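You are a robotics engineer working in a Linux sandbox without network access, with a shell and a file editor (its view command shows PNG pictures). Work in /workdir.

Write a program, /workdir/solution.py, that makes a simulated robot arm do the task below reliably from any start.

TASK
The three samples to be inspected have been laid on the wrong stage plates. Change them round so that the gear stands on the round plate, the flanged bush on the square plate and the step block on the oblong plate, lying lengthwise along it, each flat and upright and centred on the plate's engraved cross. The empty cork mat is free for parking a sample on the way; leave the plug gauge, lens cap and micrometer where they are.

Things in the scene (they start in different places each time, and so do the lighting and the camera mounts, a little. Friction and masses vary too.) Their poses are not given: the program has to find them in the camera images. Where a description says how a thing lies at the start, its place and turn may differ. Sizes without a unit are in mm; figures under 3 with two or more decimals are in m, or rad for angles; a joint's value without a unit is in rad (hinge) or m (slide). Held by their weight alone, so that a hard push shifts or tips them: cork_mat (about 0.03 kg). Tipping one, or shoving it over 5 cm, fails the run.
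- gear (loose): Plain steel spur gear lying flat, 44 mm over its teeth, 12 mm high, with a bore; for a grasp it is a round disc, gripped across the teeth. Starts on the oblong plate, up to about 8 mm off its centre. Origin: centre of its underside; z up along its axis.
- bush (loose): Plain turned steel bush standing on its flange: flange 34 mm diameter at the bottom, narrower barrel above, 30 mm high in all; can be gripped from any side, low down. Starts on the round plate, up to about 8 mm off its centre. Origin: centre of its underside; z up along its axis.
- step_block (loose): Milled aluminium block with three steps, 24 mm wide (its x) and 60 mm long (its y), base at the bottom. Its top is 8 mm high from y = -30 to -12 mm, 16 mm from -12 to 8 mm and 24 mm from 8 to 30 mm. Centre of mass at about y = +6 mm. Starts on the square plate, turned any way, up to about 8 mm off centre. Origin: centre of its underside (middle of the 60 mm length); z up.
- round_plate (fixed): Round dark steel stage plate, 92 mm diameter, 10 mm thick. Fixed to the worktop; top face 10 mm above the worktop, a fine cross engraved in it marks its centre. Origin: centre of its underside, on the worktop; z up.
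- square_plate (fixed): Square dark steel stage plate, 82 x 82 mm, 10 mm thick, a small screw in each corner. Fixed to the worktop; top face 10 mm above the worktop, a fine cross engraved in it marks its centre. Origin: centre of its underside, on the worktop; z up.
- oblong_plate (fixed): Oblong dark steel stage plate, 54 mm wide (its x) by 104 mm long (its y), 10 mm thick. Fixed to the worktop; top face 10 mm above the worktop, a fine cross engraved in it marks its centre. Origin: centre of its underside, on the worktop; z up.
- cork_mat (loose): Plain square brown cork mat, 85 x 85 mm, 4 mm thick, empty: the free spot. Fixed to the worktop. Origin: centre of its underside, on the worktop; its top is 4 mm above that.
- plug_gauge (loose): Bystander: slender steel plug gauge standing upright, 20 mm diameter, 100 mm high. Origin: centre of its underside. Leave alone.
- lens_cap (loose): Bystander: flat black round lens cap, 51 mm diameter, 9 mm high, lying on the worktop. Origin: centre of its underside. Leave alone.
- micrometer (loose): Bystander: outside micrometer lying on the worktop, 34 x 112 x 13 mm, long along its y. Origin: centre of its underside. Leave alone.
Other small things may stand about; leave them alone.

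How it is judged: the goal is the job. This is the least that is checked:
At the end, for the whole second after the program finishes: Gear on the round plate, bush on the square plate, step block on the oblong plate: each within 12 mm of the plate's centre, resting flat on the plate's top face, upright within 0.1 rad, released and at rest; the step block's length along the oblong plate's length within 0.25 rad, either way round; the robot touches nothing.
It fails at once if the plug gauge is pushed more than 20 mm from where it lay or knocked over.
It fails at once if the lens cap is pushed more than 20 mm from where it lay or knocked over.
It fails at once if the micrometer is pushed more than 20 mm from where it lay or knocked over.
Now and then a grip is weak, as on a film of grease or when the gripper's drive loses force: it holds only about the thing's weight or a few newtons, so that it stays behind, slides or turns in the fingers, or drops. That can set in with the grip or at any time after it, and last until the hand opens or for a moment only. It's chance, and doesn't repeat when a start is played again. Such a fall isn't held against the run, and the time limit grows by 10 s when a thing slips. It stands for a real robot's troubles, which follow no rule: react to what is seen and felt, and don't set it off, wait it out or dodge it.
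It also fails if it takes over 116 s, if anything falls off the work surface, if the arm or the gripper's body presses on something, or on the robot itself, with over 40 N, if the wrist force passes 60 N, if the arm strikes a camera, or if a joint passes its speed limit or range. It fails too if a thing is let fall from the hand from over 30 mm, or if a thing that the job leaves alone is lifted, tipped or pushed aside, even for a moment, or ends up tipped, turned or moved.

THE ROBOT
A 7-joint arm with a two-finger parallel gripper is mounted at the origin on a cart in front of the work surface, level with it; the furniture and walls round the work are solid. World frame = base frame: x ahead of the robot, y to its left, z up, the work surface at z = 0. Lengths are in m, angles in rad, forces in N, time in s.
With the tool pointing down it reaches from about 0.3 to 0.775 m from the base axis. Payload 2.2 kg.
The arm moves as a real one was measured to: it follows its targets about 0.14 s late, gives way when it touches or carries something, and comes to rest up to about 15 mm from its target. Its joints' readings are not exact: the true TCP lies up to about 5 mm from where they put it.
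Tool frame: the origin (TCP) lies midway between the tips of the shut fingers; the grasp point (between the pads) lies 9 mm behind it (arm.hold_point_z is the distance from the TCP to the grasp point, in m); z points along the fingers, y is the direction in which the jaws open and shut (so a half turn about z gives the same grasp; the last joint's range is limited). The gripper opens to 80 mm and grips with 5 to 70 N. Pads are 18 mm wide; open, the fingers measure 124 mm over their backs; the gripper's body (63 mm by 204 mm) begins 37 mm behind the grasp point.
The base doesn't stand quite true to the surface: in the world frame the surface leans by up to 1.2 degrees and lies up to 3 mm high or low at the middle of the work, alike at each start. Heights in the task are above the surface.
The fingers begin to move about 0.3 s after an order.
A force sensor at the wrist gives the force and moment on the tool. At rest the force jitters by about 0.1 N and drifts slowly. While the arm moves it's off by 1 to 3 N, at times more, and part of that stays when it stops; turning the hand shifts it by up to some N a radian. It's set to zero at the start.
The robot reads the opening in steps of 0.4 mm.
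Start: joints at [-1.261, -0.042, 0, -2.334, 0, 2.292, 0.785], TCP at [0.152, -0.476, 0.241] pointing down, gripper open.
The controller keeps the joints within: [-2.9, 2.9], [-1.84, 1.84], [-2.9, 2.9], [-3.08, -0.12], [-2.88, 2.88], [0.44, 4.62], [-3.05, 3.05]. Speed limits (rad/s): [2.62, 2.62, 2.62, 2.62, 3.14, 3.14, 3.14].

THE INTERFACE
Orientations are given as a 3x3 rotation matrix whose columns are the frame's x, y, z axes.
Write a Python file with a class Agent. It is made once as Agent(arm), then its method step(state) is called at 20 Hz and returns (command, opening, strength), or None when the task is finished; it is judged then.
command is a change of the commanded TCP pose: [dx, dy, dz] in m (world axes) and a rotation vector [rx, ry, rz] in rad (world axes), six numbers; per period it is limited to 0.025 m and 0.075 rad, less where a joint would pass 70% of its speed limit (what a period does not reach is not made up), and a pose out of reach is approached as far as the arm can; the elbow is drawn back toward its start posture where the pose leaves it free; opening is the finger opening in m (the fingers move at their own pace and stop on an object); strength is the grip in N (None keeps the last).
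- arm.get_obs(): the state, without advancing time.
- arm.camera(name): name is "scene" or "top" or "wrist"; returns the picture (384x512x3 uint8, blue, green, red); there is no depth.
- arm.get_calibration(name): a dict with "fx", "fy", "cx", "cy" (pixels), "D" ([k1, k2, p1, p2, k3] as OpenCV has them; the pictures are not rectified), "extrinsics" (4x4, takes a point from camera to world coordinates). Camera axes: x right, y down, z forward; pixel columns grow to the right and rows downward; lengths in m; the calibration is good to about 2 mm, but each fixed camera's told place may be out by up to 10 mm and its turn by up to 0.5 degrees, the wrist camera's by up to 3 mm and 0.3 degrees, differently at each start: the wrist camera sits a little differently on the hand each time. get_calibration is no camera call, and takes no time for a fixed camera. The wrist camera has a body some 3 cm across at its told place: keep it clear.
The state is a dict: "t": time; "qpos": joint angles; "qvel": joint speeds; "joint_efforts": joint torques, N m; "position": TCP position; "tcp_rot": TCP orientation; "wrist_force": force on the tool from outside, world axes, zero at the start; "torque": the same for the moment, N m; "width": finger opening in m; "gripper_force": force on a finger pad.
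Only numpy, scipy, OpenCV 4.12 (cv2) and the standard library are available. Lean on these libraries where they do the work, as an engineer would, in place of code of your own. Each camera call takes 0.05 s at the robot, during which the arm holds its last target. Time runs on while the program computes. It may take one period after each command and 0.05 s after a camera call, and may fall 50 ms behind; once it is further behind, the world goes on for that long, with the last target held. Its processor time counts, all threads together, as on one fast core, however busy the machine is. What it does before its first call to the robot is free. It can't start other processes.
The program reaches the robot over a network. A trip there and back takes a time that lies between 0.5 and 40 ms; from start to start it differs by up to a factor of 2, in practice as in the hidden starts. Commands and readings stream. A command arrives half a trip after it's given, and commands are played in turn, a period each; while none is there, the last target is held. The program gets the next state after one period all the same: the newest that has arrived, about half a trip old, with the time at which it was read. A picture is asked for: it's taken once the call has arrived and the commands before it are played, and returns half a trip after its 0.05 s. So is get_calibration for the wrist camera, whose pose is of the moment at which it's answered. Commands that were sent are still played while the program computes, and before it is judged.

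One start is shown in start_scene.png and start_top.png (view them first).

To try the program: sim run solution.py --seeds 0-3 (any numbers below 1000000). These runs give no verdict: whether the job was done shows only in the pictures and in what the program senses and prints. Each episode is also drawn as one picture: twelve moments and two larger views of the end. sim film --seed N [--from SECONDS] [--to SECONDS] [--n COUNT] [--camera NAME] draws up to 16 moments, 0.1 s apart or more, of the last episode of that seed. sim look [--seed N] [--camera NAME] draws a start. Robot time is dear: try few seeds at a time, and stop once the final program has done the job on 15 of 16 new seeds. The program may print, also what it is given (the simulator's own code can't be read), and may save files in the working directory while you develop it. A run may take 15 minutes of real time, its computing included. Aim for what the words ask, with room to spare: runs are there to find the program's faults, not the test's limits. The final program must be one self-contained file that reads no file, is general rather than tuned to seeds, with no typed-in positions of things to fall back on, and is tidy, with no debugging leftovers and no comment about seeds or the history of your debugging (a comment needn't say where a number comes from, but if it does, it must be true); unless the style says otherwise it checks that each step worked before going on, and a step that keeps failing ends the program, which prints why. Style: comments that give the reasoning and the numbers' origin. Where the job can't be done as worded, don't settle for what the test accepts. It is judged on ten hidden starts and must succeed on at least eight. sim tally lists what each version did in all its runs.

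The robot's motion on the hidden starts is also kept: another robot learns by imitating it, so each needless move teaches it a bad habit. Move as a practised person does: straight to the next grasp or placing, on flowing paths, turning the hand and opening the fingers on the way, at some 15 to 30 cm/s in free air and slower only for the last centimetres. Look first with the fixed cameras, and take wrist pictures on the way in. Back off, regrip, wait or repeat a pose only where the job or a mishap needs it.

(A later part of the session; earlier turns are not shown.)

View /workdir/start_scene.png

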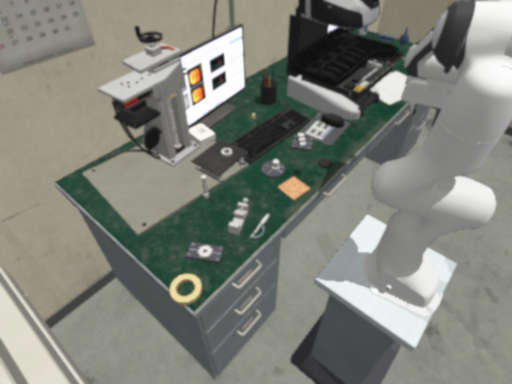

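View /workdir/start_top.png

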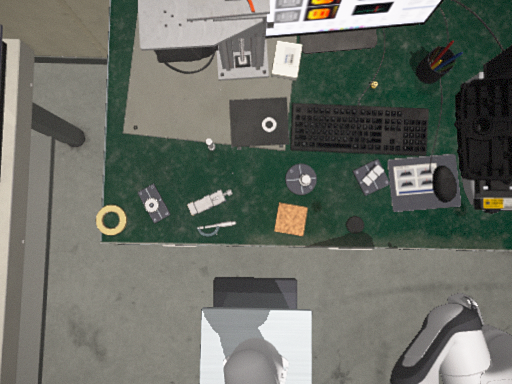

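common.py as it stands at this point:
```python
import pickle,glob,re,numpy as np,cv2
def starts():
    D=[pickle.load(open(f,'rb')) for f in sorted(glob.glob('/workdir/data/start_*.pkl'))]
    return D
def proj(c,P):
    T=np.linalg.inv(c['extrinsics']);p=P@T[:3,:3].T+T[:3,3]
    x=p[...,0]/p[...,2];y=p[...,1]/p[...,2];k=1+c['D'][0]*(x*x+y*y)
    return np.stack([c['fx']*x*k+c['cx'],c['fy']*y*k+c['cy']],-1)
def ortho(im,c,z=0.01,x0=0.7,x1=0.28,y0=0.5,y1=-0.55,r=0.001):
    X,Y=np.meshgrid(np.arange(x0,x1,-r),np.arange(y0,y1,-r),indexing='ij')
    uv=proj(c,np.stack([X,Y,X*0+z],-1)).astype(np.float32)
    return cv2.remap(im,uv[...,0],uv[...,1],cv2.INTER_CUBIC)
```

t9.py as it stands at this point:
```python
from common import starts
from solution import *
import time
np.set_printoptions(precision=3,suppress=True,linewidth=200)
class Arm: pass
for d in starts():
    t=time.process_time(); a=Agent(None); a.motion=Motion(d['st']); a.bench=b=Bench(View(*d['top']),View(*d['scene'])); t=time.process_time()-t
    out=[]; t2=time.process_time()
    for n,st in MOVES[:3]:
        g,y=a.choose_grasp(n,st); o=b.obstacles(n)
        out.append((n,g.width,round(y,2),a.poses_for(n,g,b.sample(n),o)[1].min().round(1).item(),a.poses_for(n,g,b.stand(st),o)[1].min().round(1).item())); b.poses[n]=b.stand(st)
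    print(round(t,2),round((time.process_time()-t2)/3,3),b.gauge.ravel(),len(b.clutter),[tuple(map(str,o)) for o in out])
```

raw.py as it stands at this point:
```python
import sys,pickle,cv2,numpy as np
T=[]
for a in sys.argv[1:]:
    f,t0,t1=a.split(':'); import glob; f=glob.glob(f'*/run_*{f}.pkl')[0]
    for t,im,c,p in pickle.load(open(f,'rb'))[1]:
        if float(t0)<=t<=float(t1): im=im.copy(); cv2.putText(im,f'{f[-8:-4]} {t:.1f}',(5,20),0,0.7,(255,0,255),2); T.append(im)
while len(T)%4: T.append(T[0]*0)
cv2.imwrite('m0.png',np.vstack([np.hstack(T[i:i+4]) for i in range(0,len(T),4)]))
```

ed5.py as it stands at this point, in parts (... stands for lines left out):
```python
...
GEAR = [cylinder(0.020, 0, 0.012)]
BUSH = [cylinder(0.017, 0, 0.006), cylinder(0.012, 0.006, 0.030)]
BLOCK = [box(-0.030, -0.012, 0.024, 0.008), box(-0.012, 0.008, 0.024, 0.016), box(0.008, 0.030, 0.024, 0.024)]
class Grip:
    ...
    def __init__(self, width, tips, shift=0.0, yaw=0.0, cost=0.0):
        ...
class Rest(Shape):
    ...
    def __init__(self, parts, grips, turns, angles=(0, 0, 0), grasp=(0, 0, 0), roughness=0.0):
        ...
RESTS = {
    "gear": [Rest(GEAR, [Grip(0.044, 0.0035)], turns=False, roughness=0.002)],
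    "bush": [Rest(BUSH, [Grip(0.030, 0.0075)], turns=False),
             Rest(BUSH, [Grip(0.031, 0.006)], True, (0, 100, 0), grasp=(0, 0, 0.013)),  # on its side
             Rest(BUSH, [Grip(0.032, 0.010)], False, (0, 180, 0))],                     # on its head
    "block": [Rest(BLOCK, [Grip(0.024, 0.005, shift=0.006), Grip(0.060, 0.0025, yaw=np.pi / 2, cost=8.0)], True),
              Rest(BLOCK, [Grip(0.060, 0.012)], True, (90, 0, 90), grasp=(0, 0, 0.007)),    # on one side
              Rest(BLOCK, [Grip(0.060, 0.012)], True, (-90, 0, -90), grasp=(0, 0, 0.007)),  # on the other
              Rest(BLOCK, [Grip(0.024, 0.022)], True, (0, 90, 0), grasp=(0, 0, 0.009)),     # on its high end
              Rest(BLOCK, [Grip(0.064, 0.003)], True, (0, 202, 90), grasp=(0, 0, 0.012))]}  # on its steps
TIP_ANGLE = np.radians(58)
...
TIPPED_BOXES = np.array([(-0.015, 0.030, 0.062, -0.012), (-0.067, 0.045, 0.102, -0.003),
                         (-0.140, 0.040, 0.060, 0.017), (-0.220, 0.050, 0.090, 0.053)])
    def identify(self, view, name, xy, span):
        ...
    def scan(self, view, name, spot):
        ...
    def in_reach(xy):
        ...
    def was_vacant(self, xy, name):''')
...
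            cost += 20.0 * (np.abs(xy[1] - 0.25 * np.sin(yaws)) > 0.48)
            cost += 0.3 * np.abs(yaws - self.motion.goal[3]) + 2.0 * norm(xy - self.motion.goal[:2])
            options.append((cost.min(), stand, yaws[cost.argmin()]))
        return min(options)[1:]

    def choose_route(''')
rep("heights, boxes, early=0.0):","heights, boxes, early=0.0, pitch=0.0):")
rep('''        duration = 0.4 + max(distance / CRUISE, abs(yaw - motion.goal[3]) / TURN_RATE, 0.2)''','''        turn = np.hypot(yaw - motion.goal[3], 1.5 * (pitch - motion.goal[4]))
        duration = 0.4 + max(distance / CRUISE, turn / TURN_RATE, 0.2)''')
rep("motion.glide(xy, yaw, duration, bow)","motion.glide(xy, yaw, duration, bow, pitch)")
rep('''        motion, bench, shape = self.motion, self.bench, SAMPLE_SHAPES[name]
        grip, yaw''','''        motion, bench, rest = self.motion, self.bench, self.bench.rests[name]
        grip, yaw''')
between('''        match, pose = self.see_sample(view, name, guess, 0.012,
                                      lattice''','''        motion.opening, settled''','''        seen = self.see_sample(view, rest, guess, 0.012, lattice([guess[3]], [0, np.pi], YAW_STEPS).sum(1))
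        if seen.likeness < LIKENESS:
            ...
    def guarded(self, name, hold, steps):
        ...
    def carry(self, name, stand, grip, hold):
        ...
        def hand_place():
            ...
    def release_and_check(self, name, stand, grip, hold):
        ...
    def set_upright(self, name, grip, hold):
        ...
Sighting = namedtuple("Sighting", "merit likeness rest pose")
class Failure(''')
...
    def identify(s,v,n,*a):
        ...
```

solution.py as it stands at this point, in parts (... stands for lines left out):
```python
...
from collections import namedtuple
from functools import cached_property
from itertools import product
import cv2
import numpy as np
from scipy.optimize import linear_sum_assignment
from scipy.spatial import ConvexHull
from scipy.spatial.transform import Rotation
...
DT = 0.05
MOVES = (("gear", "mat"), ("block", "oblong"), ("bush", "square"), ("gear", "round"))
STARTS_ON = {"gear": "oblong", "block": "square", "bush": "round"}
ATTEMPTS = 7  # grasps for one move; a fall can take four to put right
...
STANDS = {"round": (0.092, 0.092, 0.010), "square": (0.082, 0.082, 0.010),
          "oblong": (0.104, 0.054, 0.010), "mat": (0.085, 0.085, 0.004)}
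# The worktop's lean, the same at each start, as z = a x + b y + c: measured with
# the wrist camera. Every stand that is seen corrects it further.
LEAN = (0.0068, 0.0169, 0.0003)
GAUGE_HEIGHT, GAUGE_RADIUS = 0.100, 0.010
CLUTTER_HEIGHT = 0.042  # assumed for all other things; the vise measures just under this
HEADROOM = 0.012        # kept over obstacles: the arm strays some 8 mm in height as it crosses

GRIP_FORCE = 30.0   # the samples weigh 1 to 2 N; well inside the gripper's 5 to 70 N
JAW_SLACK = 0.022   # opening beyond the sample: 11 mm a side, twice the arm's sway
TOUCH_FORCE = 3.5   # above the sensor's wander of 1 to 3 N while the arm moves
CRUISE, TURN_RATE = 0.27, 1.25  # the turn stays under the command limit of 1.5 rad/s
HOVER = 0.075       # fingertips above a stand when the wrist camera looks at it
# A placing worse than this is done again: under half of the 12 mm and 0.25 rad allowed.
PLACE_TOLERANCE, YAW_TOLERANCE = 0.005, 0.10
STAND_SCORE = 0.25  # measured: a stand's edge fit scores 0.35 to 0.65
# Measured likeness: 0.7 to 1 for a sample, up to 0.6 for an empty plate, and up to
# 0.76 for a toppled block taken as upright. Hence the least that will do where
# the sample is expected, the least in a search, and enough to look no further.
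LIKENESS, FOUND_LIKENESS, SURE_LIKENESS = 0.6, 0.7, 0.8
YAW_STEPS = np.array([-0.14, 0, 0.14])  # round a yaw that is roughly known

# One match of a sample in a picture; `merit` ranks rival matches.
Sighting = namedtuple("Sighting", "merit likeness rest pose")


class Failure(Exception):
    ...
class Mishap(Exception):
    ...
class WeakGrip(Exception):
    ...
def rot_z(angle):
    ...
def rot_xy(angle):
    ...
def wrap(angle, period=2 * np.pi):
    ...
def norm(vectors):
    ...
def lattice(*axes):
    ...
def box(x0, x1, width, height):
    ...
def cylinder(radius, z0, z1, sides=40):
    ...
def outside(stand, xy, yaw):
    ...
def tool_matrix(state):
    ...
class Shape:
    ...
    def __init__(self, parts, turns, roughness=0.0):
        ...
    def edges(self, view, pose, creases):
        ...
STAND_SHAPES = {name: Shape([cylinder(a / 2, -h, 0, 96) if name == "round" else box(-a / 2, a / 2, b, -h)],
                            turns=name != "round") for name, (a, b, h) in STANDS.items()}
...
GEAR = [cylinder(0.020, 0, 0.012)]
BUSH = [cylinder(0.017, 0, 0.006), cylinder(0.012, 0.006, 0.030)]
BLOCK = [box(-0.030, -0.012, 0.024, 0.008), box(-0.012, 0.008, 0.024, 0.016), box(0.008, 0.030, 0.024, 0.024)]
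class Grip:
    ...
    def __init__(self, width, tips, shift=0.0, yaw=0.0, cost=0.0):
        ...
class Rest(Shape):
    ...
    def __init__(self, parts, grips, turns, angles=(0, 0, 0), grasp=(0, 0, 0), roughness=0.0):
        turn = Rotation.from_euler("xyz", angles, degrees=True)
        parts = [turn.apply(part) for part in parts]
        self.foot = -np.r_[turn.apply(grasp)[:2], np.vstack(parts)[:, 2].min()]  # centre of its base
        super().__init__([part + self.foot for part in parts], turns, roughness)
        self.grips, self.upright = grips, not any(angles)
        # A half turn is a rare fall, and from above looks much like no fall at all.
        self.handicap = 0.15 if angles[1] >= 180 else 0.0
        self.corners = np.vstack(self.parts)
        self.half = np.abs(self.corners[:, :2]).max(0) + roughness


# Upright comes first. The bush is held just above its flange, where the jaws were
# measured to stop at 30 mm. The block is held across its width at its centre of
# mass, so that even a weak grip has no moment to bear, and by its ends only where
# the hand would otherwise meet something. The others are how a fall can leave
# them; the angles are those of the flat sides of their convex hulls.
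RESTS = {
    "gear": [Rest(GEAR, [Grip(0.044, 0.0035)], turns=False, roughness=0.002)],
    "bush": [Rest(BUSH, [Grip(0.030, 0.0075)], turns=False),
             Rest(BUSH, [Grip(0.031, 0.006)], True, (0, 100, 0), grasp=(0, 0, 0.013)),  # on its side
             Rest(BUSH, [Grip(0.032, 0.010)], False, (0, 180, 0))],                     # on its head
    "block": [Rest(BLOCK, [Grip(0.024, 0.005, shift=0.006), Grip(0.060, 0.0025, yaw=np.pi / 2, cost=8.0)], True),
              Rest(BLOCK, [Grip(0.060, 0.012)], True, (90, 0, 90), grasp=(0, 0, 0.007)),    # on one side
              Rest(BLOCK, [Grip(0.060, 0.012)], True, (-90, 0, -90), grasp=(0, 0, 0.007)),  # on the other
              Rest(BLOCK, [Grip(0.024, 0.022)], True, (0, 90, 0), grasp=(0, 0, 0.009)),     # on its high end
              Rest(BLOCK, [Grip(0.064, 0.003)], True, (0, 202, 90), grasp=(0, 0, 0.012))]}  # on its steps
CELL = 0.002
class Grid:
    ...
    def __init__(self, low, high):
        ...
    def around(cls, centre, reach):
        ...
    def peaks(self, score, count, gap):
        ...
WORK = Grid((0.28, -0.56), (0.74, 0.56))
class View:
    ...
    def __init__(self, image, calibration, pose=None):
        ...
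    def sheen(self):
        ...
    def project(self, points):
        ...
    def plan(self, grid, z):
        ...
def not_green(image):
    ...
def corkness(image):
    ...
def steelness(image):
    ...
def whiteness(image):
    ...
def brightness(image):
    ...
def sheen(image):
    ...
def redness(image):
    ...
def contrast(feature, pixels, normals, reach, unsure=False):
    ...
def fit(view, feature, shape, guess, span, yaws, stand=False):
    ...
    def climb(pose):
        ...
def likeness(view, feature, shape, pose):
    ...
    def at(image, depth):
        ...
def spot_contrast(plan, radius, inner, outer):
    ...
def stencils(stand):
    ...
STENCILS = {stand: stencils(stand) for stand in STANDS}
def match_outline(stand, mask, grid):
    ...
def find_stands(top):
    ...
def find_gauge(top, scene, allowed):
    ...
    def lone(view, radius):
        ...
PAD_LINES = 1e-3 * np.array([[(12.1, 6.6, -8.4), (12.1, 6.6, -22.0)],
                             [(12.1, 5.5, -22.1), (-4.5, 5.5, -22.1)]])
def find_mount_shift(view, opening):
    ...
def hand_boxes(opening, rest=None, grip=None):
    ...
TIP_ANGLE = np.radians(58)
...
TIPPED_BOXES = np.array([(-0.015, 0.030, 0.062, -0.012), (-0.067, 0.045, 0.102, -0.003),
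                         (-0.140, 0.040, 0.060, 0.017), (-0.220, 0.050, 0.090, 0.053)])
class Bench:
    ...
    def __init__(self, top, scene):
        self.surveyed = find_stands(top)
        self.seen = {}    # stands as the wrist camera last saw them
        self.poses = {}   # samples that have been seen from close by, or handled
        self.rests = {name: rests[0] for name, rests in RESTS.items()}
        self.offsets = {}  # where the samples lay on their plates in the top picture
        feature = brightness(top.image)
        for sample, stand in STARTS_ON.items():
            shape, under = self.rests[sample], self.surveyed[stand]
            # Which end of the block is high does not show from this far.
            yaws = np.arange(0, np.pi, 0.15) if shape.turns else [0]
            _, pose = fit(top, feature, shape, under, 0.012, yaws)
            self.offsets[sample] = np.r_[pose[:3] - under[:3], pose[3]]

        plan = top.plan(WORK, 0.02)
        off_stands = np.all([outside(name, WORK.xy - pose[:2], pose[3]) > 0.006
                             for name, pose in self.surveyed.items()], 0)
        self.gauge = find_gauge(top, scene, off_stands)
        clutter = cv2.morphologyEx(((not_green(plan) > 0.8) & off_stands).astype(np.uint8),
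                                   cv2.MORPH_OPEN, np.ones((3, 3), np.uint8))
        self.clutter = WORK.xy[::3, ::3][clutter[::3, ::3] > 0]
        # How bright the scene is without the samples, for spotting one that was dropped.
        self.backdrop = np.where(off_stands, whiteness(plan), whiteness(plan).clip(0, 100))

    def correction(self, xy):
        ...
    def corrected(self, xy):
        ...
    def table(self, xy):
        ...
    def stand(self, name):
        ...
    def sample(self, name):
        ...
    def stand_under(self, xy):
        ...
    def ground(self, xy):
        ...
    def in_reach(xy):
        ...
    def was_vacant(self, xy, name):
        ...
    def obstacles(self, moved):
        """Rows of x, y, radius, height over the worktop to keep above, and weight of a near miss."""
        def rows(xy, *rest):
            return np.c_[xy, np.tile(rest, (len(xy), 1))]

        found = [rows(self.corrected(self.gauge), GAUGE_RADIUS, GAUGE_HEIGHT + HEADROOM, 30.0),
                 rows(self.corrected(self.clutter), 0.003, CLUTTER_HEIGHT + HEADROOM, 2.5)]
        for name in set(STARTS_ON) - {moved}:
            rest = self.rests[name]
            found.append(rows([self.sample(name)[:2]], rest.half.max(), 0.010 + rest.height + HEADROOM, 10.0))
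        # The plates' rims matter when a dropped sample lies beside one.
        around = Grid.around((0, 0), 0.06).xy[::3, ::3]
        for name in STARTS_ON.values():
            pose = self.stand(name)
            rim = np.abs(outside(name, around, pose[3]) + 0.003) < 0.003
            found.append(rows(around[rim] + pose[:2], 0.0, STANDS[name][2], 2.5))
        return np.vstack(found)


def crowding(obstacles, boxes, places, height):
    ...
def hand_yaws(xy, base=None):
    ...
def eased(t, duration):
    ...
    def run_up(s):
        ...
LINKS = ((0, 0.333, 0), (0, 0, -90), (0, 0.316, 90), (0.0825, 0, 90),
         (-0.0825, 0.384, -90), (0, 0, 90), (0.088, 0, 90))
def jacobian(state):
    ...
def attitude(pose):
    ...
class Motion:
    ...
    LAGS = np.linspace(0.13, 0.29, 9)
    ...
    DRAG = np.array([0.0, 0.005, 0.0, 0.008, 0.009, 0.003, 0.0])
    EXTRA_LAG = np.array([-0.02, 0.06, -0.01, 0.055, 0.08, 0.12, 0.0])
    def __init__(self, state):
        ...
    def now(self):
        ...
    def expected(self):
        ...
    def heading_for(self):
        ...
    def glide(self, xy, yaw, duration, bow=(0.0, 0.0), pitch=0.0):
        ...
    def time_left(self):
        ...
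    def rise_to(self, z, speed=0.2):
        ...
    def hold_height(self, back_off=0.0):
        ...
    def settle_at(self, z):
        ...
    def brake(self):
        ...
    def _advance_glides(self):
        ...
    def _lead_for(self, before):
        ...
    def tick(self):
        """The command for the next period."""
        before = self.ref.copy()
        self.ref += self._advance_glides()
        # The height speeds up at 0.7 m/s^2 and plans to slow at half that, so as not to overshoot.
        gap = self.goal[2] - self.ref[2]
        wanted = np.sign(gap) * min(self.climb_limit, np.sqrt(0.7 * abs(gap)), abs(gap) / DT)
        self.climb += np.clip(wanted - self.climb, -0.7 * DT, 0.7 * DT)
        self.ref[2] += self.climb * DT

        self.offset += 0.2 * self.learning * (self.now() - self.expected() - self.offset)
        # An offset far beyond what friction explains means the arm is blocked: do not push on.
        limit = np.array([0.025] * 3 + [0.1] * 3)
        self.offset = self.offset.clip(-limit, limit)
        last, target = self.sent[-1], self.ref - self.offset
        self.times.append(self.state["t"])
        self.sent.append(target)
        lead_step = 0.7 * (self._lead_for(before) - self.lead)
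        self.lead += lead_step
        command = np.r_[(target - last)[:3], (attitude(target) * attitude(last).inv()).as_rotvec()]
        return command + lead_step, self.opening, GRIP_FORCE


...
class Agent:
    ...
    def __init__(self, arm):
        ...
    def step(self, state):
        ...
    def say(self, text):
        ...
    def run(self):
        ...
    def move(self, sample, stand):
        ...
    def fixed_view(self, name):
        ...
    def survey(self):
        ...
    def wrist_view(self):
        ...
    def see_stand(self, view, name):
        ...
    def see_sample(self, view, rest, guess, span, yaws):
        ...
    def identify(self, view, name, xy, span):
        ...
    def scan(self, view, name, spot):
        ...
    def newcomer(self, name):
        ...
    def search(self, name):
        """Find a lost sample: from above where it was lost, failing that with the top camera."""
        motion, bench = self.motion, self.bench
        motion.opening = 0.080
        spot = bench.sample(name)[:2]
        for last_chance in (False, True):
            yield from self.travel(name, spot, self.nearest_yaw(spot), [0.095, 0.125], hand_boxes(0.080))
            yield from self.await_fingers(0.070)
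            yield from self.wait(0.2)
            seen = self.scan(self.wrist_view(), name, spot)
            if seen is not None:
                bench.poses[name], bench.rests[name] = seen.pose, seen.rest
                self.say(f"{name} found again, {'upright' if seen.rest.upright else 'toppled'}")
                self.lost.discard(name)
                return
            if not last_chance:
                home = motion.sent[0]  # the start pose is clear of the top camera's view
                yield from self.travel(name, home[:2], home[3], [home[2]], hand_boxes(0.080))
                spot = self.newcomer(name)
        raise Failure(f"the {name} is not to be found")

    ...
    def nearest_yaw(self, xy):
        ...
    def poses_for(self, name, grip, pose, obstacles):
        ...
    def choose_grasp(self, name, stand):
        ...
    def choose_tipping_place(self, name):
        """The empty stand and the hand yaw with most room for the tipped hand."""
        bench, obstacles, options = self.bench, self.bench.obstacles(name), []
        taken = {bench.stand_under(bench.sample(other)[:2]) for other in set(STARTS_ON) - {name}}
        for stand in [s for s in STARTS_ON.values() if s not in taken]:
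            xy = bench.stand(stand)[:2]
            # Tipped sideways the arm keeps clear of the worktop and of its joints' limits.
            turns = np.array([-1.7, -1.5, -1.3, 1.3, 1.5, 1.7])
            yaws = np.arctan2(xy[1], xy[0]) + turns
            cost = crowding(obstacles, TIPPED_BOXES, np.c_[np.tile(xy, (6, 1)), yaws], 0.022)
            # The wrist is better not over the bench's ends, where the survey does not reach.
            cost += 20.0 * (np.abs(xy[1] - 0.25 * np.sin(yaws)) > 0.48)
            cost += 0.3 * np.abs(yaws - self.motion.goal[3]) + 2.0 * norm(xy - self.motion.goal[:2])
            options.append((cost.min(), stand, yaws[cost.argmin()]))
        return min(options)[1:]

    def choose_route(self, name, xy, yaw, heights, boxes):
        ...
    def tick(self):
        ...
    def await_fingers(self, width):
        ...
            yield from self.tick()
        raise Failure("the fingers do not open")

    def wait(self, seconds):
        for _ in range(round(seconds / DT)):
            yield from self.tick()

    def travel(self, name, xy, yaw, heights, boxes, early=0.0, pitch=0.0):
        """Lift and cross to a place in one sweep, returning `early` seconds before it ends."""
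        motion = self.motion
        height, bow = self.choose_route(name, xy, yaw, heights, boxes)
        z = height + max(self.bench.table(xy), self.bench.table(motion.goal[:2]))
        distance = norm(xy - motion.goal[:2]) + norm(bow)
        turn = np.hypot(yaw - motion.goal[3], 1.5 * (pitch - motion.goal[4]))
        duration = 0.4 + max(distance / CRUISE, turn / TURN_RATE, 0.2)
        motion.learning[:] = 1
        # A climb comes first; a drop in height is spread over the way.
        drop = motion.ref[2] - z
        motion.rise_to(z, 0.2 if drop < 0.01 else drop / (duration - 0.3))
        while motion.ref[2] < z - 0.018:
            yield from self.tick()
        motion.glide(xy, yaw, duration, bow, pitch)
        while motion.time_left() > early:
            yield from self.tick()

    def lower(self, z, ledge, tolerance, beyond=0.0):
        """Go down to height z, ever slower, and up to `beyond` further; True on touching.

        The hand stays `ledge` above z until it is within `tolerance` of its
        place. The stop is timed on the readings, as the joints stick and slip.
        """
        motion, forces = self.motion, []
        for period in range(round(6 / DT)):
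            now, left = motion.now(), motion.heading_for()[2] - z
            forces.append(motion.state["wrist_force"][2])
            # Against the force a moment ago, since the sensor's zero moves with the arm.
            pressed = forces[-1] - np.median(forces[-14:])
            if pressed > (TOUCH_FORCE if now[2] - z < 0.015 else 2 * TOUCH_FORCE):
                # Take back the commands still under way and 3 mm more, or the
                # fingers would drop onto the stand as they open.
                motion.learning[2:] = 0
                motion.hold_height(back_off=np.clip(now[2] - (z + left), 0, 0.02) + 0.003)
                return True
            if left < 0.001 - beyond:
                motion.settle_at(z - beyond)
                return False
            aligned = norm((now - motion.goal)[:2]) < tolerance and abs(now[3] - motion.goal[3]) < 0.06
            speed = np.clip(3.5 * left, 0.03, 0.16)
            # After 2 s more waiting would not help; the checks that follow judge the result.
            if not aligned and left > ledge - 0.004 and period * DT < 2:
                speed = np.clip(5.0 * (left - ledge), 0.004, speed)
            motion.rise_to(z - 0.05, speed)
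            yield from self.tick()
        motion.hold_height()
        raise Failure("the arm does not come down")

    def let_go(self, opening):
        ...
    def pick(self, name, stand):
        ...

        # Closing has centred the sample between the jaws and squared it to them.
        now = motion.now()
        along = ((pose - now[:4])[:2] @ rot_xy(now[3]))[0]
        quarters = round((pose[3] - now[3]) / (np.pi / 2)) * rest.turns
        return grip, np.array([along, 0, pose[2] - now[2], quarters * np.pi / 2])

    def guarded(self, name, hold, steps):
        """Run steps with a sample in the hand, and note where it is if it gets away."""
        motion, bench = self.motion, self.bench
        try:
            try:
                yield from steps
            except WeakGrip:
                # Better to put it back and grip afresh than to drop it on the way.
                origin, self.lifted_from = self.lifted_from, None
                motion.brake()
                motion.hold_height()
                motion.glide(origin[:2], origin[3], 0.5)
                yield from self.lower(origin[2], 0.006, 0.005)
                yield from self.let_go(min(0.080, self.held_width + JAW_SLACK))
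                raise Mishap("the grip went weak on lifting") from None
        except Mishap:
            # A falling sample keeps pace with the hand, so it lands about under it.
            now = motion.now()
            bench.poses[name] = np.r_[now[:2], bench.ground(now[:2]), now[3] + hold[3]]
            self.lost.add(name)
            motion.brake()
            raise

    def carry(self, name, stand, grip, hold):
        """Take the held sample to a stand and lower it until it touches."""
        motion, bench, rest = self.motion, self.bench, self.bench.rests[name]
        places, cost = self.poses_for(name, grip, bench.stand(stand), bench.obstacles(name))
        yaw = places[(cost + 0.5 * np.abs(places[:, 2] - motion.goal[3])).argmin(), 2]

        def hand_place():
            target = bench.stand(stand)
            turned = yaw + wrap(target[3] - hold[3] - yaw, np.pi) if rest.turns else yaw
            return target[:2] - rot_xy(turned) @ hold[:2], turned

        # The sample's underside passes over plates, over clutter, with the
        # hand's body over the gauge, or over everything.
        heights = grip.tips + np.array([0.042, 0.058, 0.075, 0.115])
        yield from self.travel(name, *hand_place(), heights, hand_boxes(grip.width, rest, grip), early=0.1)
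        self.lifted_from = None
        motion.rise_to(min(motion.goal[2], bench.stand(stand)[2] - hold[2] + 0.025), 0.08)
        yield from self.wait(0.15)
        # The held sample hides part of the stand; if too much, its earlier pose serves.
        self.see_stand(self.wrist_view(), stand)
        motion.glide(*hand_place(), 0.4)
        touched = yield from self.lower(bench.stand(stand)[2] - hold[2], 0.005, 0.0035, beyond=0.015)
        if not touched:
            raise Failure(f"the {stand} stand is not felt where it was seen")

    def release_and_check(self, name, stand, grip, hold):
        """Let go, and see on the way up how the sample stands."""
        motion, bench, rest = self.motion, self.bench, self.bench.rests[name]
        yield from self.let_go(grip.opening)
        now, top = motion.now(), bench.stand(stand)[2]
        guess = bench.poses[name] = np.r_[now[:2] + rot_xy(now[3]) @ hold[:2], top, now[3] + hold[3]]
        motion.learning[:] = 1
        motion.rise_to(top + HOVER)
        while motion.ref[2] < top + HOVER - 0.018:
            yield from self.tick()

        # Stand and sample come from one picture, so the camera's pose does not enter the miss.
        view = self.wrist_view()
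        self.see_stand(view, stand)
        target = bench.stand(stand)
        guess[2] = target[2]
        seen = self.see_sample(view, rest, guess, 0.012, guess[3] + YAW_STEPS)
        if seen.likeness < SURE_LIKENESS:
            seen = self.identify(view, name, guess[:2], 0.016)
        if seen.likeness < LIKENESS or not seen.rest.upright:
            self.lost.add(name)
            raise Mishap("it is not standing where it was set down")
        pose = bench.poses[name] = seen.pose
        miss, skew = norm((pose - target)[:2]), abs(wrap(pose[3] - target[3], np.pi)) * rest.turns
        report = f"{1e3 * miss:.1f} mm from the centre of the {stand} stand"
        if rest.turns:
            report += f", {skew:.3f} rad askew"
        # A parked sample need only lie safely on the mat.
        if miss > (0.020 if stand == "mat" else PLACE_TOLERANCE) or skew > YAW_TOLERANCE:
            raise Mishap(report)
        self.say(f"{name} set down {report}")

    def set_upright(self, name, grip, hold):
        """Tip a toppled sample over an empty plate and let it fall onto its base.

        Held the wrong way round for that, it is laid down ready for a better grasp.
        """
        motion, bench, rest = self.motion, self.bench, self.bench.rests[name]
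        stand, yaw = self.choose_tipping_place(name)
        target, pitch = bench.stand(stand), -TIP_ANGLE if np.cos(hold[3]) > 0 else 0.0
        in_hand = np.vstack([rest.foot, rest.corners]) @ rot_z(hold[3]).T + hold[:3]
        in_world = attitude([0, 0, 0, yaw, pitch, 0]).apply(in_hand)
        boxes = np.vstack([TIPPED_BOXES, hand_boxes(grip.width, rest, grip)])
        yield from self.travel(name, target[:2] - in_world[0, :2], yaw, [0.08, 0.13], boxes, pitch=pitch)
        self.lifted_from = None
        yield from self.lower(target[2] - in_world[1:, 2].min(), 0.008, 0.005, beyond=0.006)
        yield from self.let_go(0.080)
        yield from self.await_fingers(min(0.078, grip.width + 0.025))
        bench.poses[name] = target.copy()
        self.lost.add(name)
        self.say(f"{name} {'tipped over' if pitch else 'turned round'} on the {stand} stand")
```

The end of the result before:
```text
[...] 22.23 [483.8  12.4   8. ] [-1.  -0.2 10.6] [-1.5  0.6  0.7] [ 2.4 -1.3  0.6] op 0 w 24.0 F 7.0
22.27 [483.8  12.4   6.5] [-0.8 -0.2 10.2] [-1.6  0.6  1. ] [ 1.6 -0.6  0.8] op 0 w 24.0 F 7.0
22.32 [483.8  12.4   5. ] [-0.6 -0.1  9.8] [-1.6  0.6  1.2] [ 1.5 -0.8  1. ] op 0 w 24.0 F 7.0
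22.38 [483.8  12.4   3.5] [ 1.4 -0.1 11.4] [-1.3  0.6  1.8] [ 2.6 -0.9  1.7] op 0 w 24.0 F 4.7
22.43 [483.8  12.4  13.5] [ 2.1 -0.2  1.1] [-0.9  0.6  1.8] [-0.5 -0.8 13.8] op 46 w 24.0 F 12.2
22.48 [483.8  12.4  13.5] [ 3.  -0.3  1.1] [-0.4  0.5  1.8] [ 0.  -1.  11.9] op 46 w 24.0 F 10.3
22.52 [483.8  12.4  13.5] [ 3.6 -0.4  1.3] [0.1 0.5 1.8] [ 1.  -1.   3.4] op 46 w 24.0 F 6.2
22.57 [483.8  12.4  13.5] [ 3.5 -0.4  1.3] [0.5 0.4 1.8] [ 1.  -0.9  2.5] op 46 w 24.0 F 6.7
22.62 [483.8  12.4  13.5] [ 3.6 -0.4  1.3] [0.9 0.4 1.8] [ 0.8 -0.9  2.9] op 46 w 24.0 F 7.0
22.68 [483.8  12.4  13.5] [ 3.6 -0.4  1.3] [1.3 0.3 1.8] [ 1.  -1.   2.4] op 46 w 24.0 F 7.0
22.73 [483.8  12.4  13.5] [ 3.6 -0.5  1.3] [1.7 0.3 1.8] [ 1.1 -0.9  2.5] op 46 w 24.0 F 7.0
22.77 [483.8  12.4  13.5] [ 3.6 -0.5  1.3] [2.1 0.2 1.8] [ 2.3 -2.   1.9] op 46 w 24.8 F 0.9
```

```bash
cd /workdir; cat > t16.py <<'E'
from solution import *
import pickle,glob
from common import starts
np.set_printoptions(precision=3,suppress=True,linewidth=200)
P={round(p[0],1):View(*p[1:]) for p in pickle.load(open('old/run_4446418834335.pkl','rb'))[1]}
def ray(v,u):
    c=v.calibration; d=v.pose[:3,:3]@np.array([(u[0]-c['cx'])/c['fx'],(u[1]-c['cy'])/c['fy'],1]); return v.eye,d/norm(d)
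def tri(*R):
    A=sum(np.eye(3)-np.outer(d,d) for o,d in R); return np.linalg.solve(A,sum((np.eye(3)-np.outer(d,d))@o for o,d in R))
print('corner',tri(ray(P[17.8],(1785-1536,727-384)),ray(P[19.2],(256,1051-768)),ray(P[14.5],(791-512,400-384))))
print('corner2',tri(ray(P[17.8],(1785-1536,727-384)),ray(P[19.2],(256,1051-768))))
print('ring',tri(ray(P[17.8],(1911-1536,602-384)),ray(P[19.2],(352,953-768))))
O=[]
for d in starts()[:24:2]:
    top=View(*d['top']); b=Bench(top,View(*d['scene'])); plan=top.plan(WORK,0.02); w=cv2.medianBlur(whiteness(plan).astype(np.uint8),5)
    pl=[np.median(w[(abs(outside(n,WORK.xy-b.surveyed[n][:2],b.surveyed[n][3])+0.006)<0.003)]) for n in STARTS_ON.values()]
    at=lambda x,y:int(np.median(w[norm(WORK.xy-(x,y))<0.015]))
    print(pl,'stage',at(.69,.04),'keyb',at(.68,-.25),'pad',at(.47,-.44),'mouse',at(.52,-.535))
    O.append(plan[::-1,::-1])
cv2.imwrite('m0.png',cv2.resize(np.vstack([np.hstack(O[i:i+2]) for i in range(0,4,2)]),None,fx=1.7,fy=1.7))
E
python3 t16.py
```

View /workdir/m0.png

```text
corner [ 0.628 -0.076  0.081]
corner2 [ 0.626 -0.09   0.065]
ring [ 0.681 -0.03   0.073]
[np.float64(100.0), np.float64(108.0), np.float64(107.0)] stage 69 keyb 41 pad 83 mouse 45
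[np.float64(103.0), np.float64(105.5), np.float64(108.0)] stage 79 keyb 44 pad 90 mouse 45
[np.float64(117.0), np.float64(118.0), np.float64(108.0)] stage 65 keyb 42 pad 81 mouse 53
[np.float64(110.0), np.float64(115.0), np.float64(105.0)] stage 64 keyb 44 pad 77 mouse 53
[np.float64(99.0), np.float64(101.0), np.float64(97.0)] stage 61 keyb 40 pad 77 mouse 46
[np.float64(119.0), np.float64(119.0), np.float64(121.0)] stage 75 keyb 45 pad 92 mouse 49
[np.float64(109.0), np.float64(120.0), np.float64(112.0)] stage 65 keyb 44 pad 85 mouse 52
[np.float64(90.0), np.float64(96.0), np.float64(93.0)] stage 64 keyb 40 pad 86 mouse 45
[np.float64(92.0), np.float64(99.0), np.float64(94.0)] stage 70 keyb 38 pad 85 mouse 47
[np.float64(103.0), np.float64(104.0), np.float64(101.0)] stage 67 keyb 40 pad 85 mouse 45
[np.float64(109.0), np.float64(112.0), np.float64(111.0)] stage 71 keyb 43 pad 84 mouse 49
[np.float64(126.0), np.float64(128.0), np.float64(124.0)] stage 66 keyb 45 pad 85 mouse 53
```

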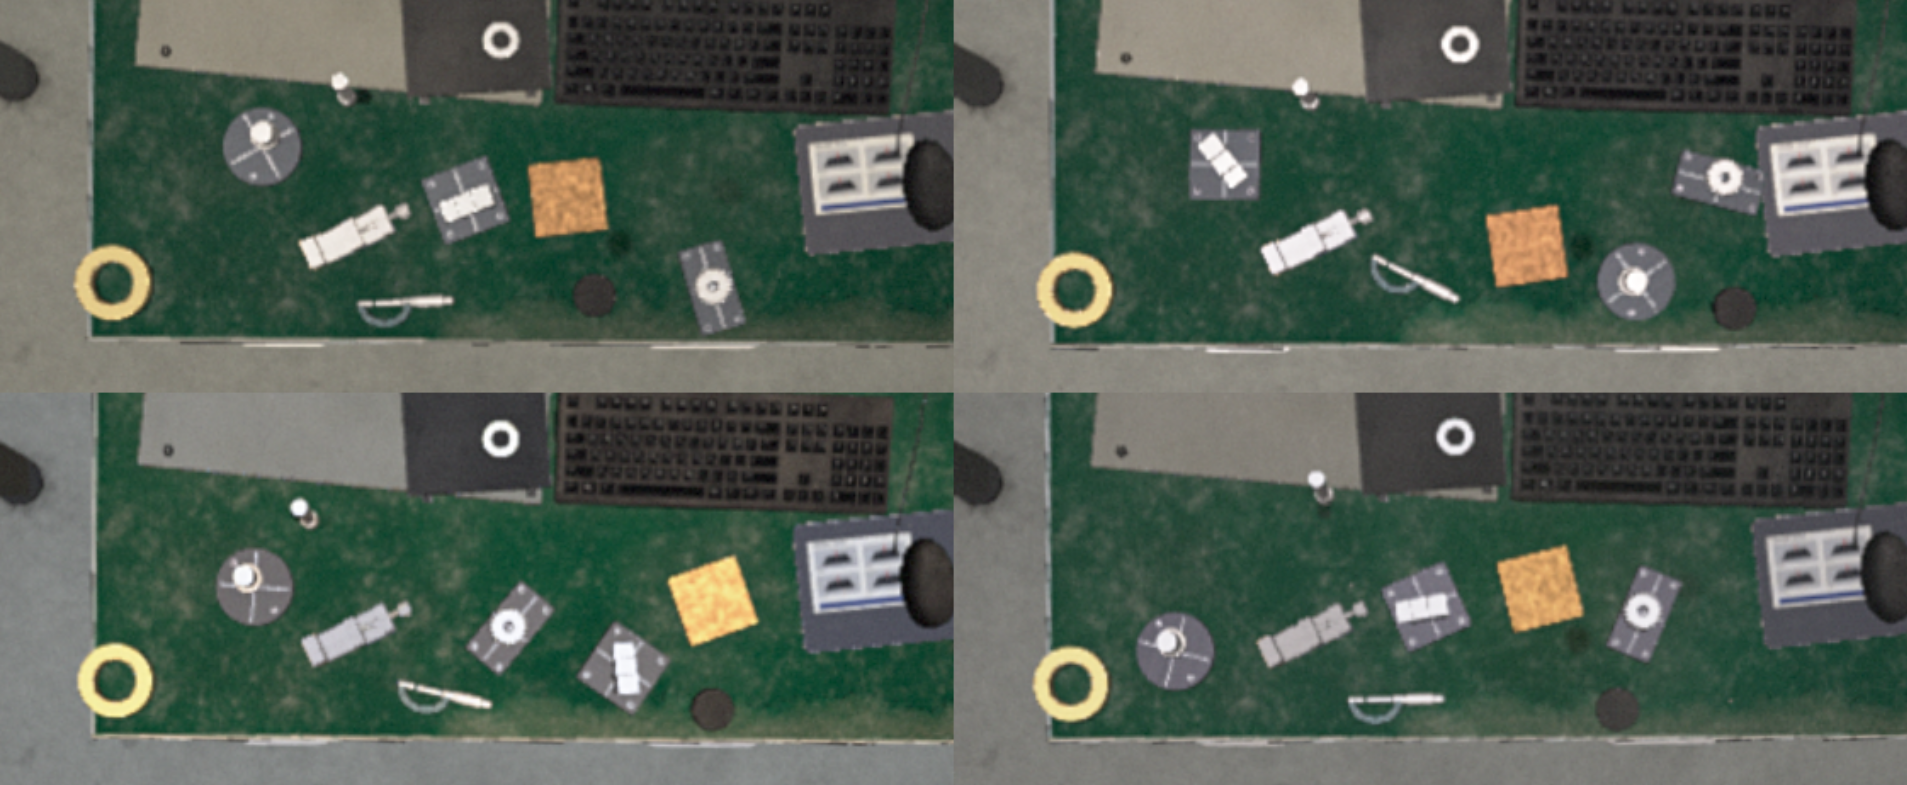

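```bash
cd /workdir; cat > ed7.py <<'E'
exec(open('edlib.py').read())
rep('''HEADROOM = 0.012 ''','''STAGE_HEIGHT = 0.068    # measured: the raised measuring stage at the back, with its ring
HEADROOM = 0.012 ''')
rep('''        # How bright the scene''','''        # The measuring stage is a dark slab behind the plates. Measured grey levels:
        # stage 60 to 80, the low keyboard beside it under 46, its flat base over 120.
        raised = top.plan(WORK, STAGE_HEIGHT)
        grey = cv2.medianBlur(whiteness(raised).astype(np.uint8), 7)
        behind = WORK.xy[..., 0] > max(pose[0] for pose in self.surveyed.values()) + 0.03
        slab = (not_green(raised) > 0.8) & (grey > 52) & (grey < 105) & behind & off_stands
        slab = cv2.morphologyEx(slab.astype(np.uint8), cv2.MORPH_OPEN, np.ones((7, 7), np.uint8))
        _, labels, stats, _ = cv2.connectedComponentsWithStats(slab)
        # It reaches the far edge of the survey, unlike the flat mouse pad of the same grey.
        slab = np.isin(labels, labels[-1][labels[-1] > 0])
        self.stage = WORK.xy[::3, ::3][slab[::3, ::3]]
        # How bright the scene''')
rep("_, labels, stats, _ = cv2.connectedComponentsWithStats(slab)","labels = cv2.connectedComponents(slab)[1]")
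rep('''                 rows(self.corrected(self.clutter)''','''                 rows(self.corrected(self.stage), 0.003, STAGE_HEIGHT + HEADROOM, 8.0),
                 rows(self.corrected(self.clutter)''')
between('''        # An offset far beyond''','''        last, target =''','''        # The offset also takes up what the controller cuts from a command, but has to stay bounded.
        limit = np.array([0.05] * 3 + [0.4] * 3)
        self.offset = self.offset.clip(-limit, limit)
''')
between('''            # Tipped sideways the arm''','''            cost += 0.3 *''','''            # With the fingers pointing to the robot's left, the arm keeps clear of the
            # worktop, of its last joint's limit, and of the wrist's singular straight pose.
            yaws = np.arctan2(xy[1], xy[0]) + np.arange(1.2, 2.2, 0.15)
            cost = crowding(obstacles, TIPPED_BOXES, np.c_[np.tile(xy, (len(yaws), 1)), yaws], 0.022)
            # The wrist must not be over the tall things beyond the edge of the survey.
            wrist = xy - 0.25 * np.c_[np.cos(yaws), np.sin(yaws)]
            cost += 20.0 * ((wrist[:, 0] > 0.66) | (wrist[:, 1] < -0.48))
''')
rep("heights, boxes, early=0.0, pitch=0.0):","heights, boxes, early=0.0):")
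rep('''        turn = np.hypot(yaw - motion.goal[3], 1.5 * (pitch - motion.goal[4]))
        duration = 0.4 + max(distance / CRUISE, turn / TURN_RATE, 0.2)''','''        duration = 0.4 + max(distance / CRUISE, abs(yaw - motion.goal[3]) / TURN_RATE, 0.2)''')
rep("motion.glide(xy, yaw, duration, bow, pitch)","motion.glide(xy, yaw, duration, bow)")
rep('''    def lower(self''','''    def tilt(self, pitch):
        """Pitch the hand in place, slowly, since the whole arm has to swing round for it."""
        motion = self.motion
        motion.glide(motion.goal[:2], motion.goal[3], 0.4 + abs(pitch - motion.goal[4]) / 0.6, pitch=pitch)
        while motion.time_left() > 0.3:
            yield from self.tick()

    def lower(self''')
between('''        boxes = np.vstack([TIPPED''','''        yield from self.lower(target[2] - in_world''','''        # Turning and tilting at once could swing the wrist through its singular pose.
        yield from self.travel(name, target[:2] - in_world[0, :2], yaw, [0.085, 0.13],
                               hand_boxes(grip.width, rest, grip), early=0.3)
        self.lifted_from = None
        yield from self.tilt(pitch)
''')
rep('''        bench.poses[name] = target.copy()
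''','''        motion.learning[:] = 1
        motion.rise_to(target[2] + HOVER + 0.01)
        yield from self.wait(0.35)
        yield from self.tilt(0.0)
        bench.poses[name] = target.copy()
''')
rep('''            yield from self.travel(name, spot, self.nearest''','''            if abs(motion.goal[4]) > 0.1:  # it was lost while being tipped
                motion.rise_to(bench.table(spot) + 0.095)
                yield from self.tilt(0.0)
            yield from self.travel(name, spot, self.nearest''')
rep("Grip(0.064, 0.003)","Grip(0.063, 0.005)")
rep('''            speed = np.clip(3.5 * left''','''            if period * DT > 2 and norm((now - motion.goal)[:2]) > 0.012:
                motion.hold_height()
                raise Failure("the arm does not reach the place it is sent to")
            speed = np.clip(3.5 * left''')
rep("LIKENESS, FOUND_LIKENESS, SURE_LIKENESS = 0.6,","LIKENESS, FOUND_LIKENESS, SURE_LIKENESS = 0.55,")
between('''    def guarded(''','''    def carry(''','''    def guarded(self, name, hold, steps):
        """Run steps with a sample in the hand, and note where it is if it gets away."""
        motion, bench = self.motion, self.bench
        try:
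            try:
                yield from steps
                return
            except WeakGrip:
                # Better to put it back and grip afresh than to drop it on the way.
                origin, self.lifted_from = self.lifted_from, None
                motion.brake()
                motion.hold_height()
                motion.glide(origin[:2], origin[3], 0.5)
                yield from self.lower(origin[2], 0.006, 0.005)
                yield from self.let_go(min(0.080, self.held_width + JAW_SLACK))
        except Mishap:
            # A falling sample keeps pace with the hand, so it lands about under it.
            now = motion.now()
            bench.poses[name] = np.r_[now[:2], bench.ground(now[:2]), now[3] + hold[3]]
            self.lost.add(name)
            motion.brake()
            raise
        raise Mishap("the grip went weak on lifting, so it was put back")

''')
save()
E
python3 ed7.py
cat > t9.py <<'E'
from common import starts
from solution import *
import time
np.set_printoptions(precision=3,suppress=True,linewidth=200)
O=[]
for d in starts():
    top=View(*d['top']); t=time.process_time(); a=Agent(None); a.motion=Motion(d['st']); a.bench=b=Bench(top,View(*d['scene'])); t=time.process_time()-t
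    out=[]
    for n,st in MOVES[:3]:
        g,y=a.choose_grasp(n,st); o=b.obstacles(n)
        out.append(f"{n} {g.width} {a.poses_for(n,g,b.sample(n),o)[1].min():.1f} {a.poses_for(n,g,b.stand(st),o)[1].min():.1f}")
        if n!='gear':
            s,y=a.choose_tipping_place(n); out.append(f"tip {crowding(o,TIPPED_BOXES,np.r_[b.stand(s)[:2],y],0.022)[0]:.0f}")
        b.poses[n]=b.stand(st)
    print(round(t,2),len(b.stage),b.stage.min(0),b.stage.max(0),out)
E
python3 t9.py; python3 raw.py 9236:39:41 6714:30:32
```

View /workdir/m0.png

```text
0.28 509 [ 0.616 -0.08 ] [0.736 0.082] ['gear 0.044 0.0 0.0', 'block 0.024 3.3 0.0', 'tip 21', 'bush 0.03 0.0 0.0', 'tip 22']
0.27 567 [ 0.604 -0.068] [0.736 0.1  ] ['gear 0.044 0.0 0.0', 'block 0.024 0.0 0.0', 'tip 10', 'bush 0.03 0.0 0.0', 'tip 10']
0.26 552 [ 0.616 -0.146] [0.736 0.076] ['gear 0.044 0.2 0.0', 'block 0.024 6.1 0.5', 'tip 21', 'bush 0.03 0.0 0.0', 'tip 20']
0.26 510 [ 0.604 -0.08 ] [0.736 0.088] ['gear 0.044 0.0 0.1', 'block 0.06 1.9 1.9', 'tip 10', 'bush 0.03 0.2 0.0', 'tip 10']
0.26 541 [ 0.61 -0.08] [0.736 0.082] ['gear 0.044 0.0 0.7', 'block 0.024 0.0 0.0', 'tip 11', 'bush 0.03 0.0 0.0', 'tip 19']
0.26 506 [ 0.622 -0.356] [0.736 0.088] ['gear 0.044 1.0 0.0', 'block 0.024 0.0 1.3', 'tip 10', 'bush 0.03 0.0 0.0', 'tip 10']
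0.27 569 [ 0.61 -0.14] [0.736 0.082] ['gear 0.044 0.0 0.0', 'block 0.024 2.1 0.0', 'tip 10', 'bush 0.03 0.0 0.0', 'tip 10']
0.26 549 [ 0.616 -0.182] [0.736 0.088] ['gear 0.044 0.5 0.9', 'block 0.024 3.8 1.3', 'tip 9', 'bush 0.03 0.0 0.0', 'tip 9']
0.26 358 [ 0.622 -0.356] [0.736 0.088] ['gear 0.044 0.0 1.9', 'block 0.024 0.2 0.0', 'tip 17', 'bush 0.03 0.3 0.0', 'tip 17']
0.26 527 [ 0.61  -0.086] [0.736 0.082] ['gear 0.044 0.1 0.0', 'block 0.024 0.4 2.1', 'tip 18', 'bush 0.03 0.0 0.0', 'tip 9']
0.25 534 [ 0.61 -0.08] [0.736 0.088] ['gear 0.044 1.3 1.2', 'block 0.024 5.6 4.4', 'tip 14', 'bush 0.03 0.0 0.0', 'tip 10']
0.26 579 [ 0.598 -0.08 ] [0.736 0.082] ['gear 0.044 0.0 0.0', 'block 0.024 1.4 4.4', 'tip 12', 'bush 0.03 0.0 0.0', 'tip 16']
0.28 537 [ 0.61  -0.074] [0.736 0.088] ['gear 0.044 0.0 0.0', 'block 0.06 1.8 0.0', 'tip 29', 'bush 0.03 0.0 1.4', 'tip 21']
0.27 524 [ 0.622 -0.338] [0.736 0.088] ['gear 0.044 0.0 0.9', 'block 0.024 0.0 0.5', 'tip 10', 'bush 0.03 0.0 0.0', 'tip 11']
0.27 550 [ 0.61  -0.068] [0.736 0.1  ] ['gear 0.044 0.0 0.0', 'block 0.024 0.0 0.0', 'tip 13', 'bush 0.03 0.0 0.0', 'tip 10']
0.27 532 [ 0.61  -0.074] [0.736 0.088] ['gear 0.044 0.0 0.0', 'block 0.024 0.6 9.1', 'tip 17', 'bush 0.03 0.0 0.0', 'tip 14']
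0.27 583 [ 0.604 -0.074] [0.736 0.088] ['gear 0.044 0.9 0.0', 'block 0.024 1.6 3.2', 'tip 10', 'bush 0.03 0.0 0.0', 'tip 10']
0.26 557 [ 0.604 -0.086] [0.736 0.076] ['gear 0.044 0.0 0.5', 'block 0.024 0.0 0.0', 'tip 16', 'bush 0.03 0.0 0.0', 'tip 10']
0.27 528 [ 0.61  -0.074] [0.736 0.094] ['gear 0.044 0.0 0.0', 'block 0.024 0.0 0.0', 'tip 18', 'bush 0.03 0.0 0.0', 'tip 12']
0.26 552 [ 0.61  -0.092] [0.736 0.076] ['gear 0.044 0.0 3.7', 'block 0.024 2.9 0.8', 'tip 10', 'bush 0.03 0.0 0.0', 'tip 10']
0.26 520 [ 0.622 -0.368] [0.736 0.094] ['gear 0.044 0.0 0.0', 'block 0.024 0.0 0.0', 'tip 14', 'bush 0.03 0.0 0.0', 'tip 10']
0.25 506 [ 0.616 -0.116] [0.736 0.094] ['gear 0.044 0.7 0.0', 'block 0.024 0.0 3.5', 'tip 21', 'bush 0.03 0.0 0.0', 'tip 31']
0.26 547 [ 0.61  -0.086] [0.736 0.082] ['gear 0.044 0.2 0.0', 'block 0.024 0.0 0.1', 'tip 21', 'bush 0.03 0.0 0.0', 'tip 18']
0.25 494 [ 0.61  -0.086] [0.736 0.082] ['gear 0.044 0.0 2.4', 'block 0.024 0.0 0.7', 'tip 11', 'bush 0.03 0.0 0.0', 'tip 11']
```

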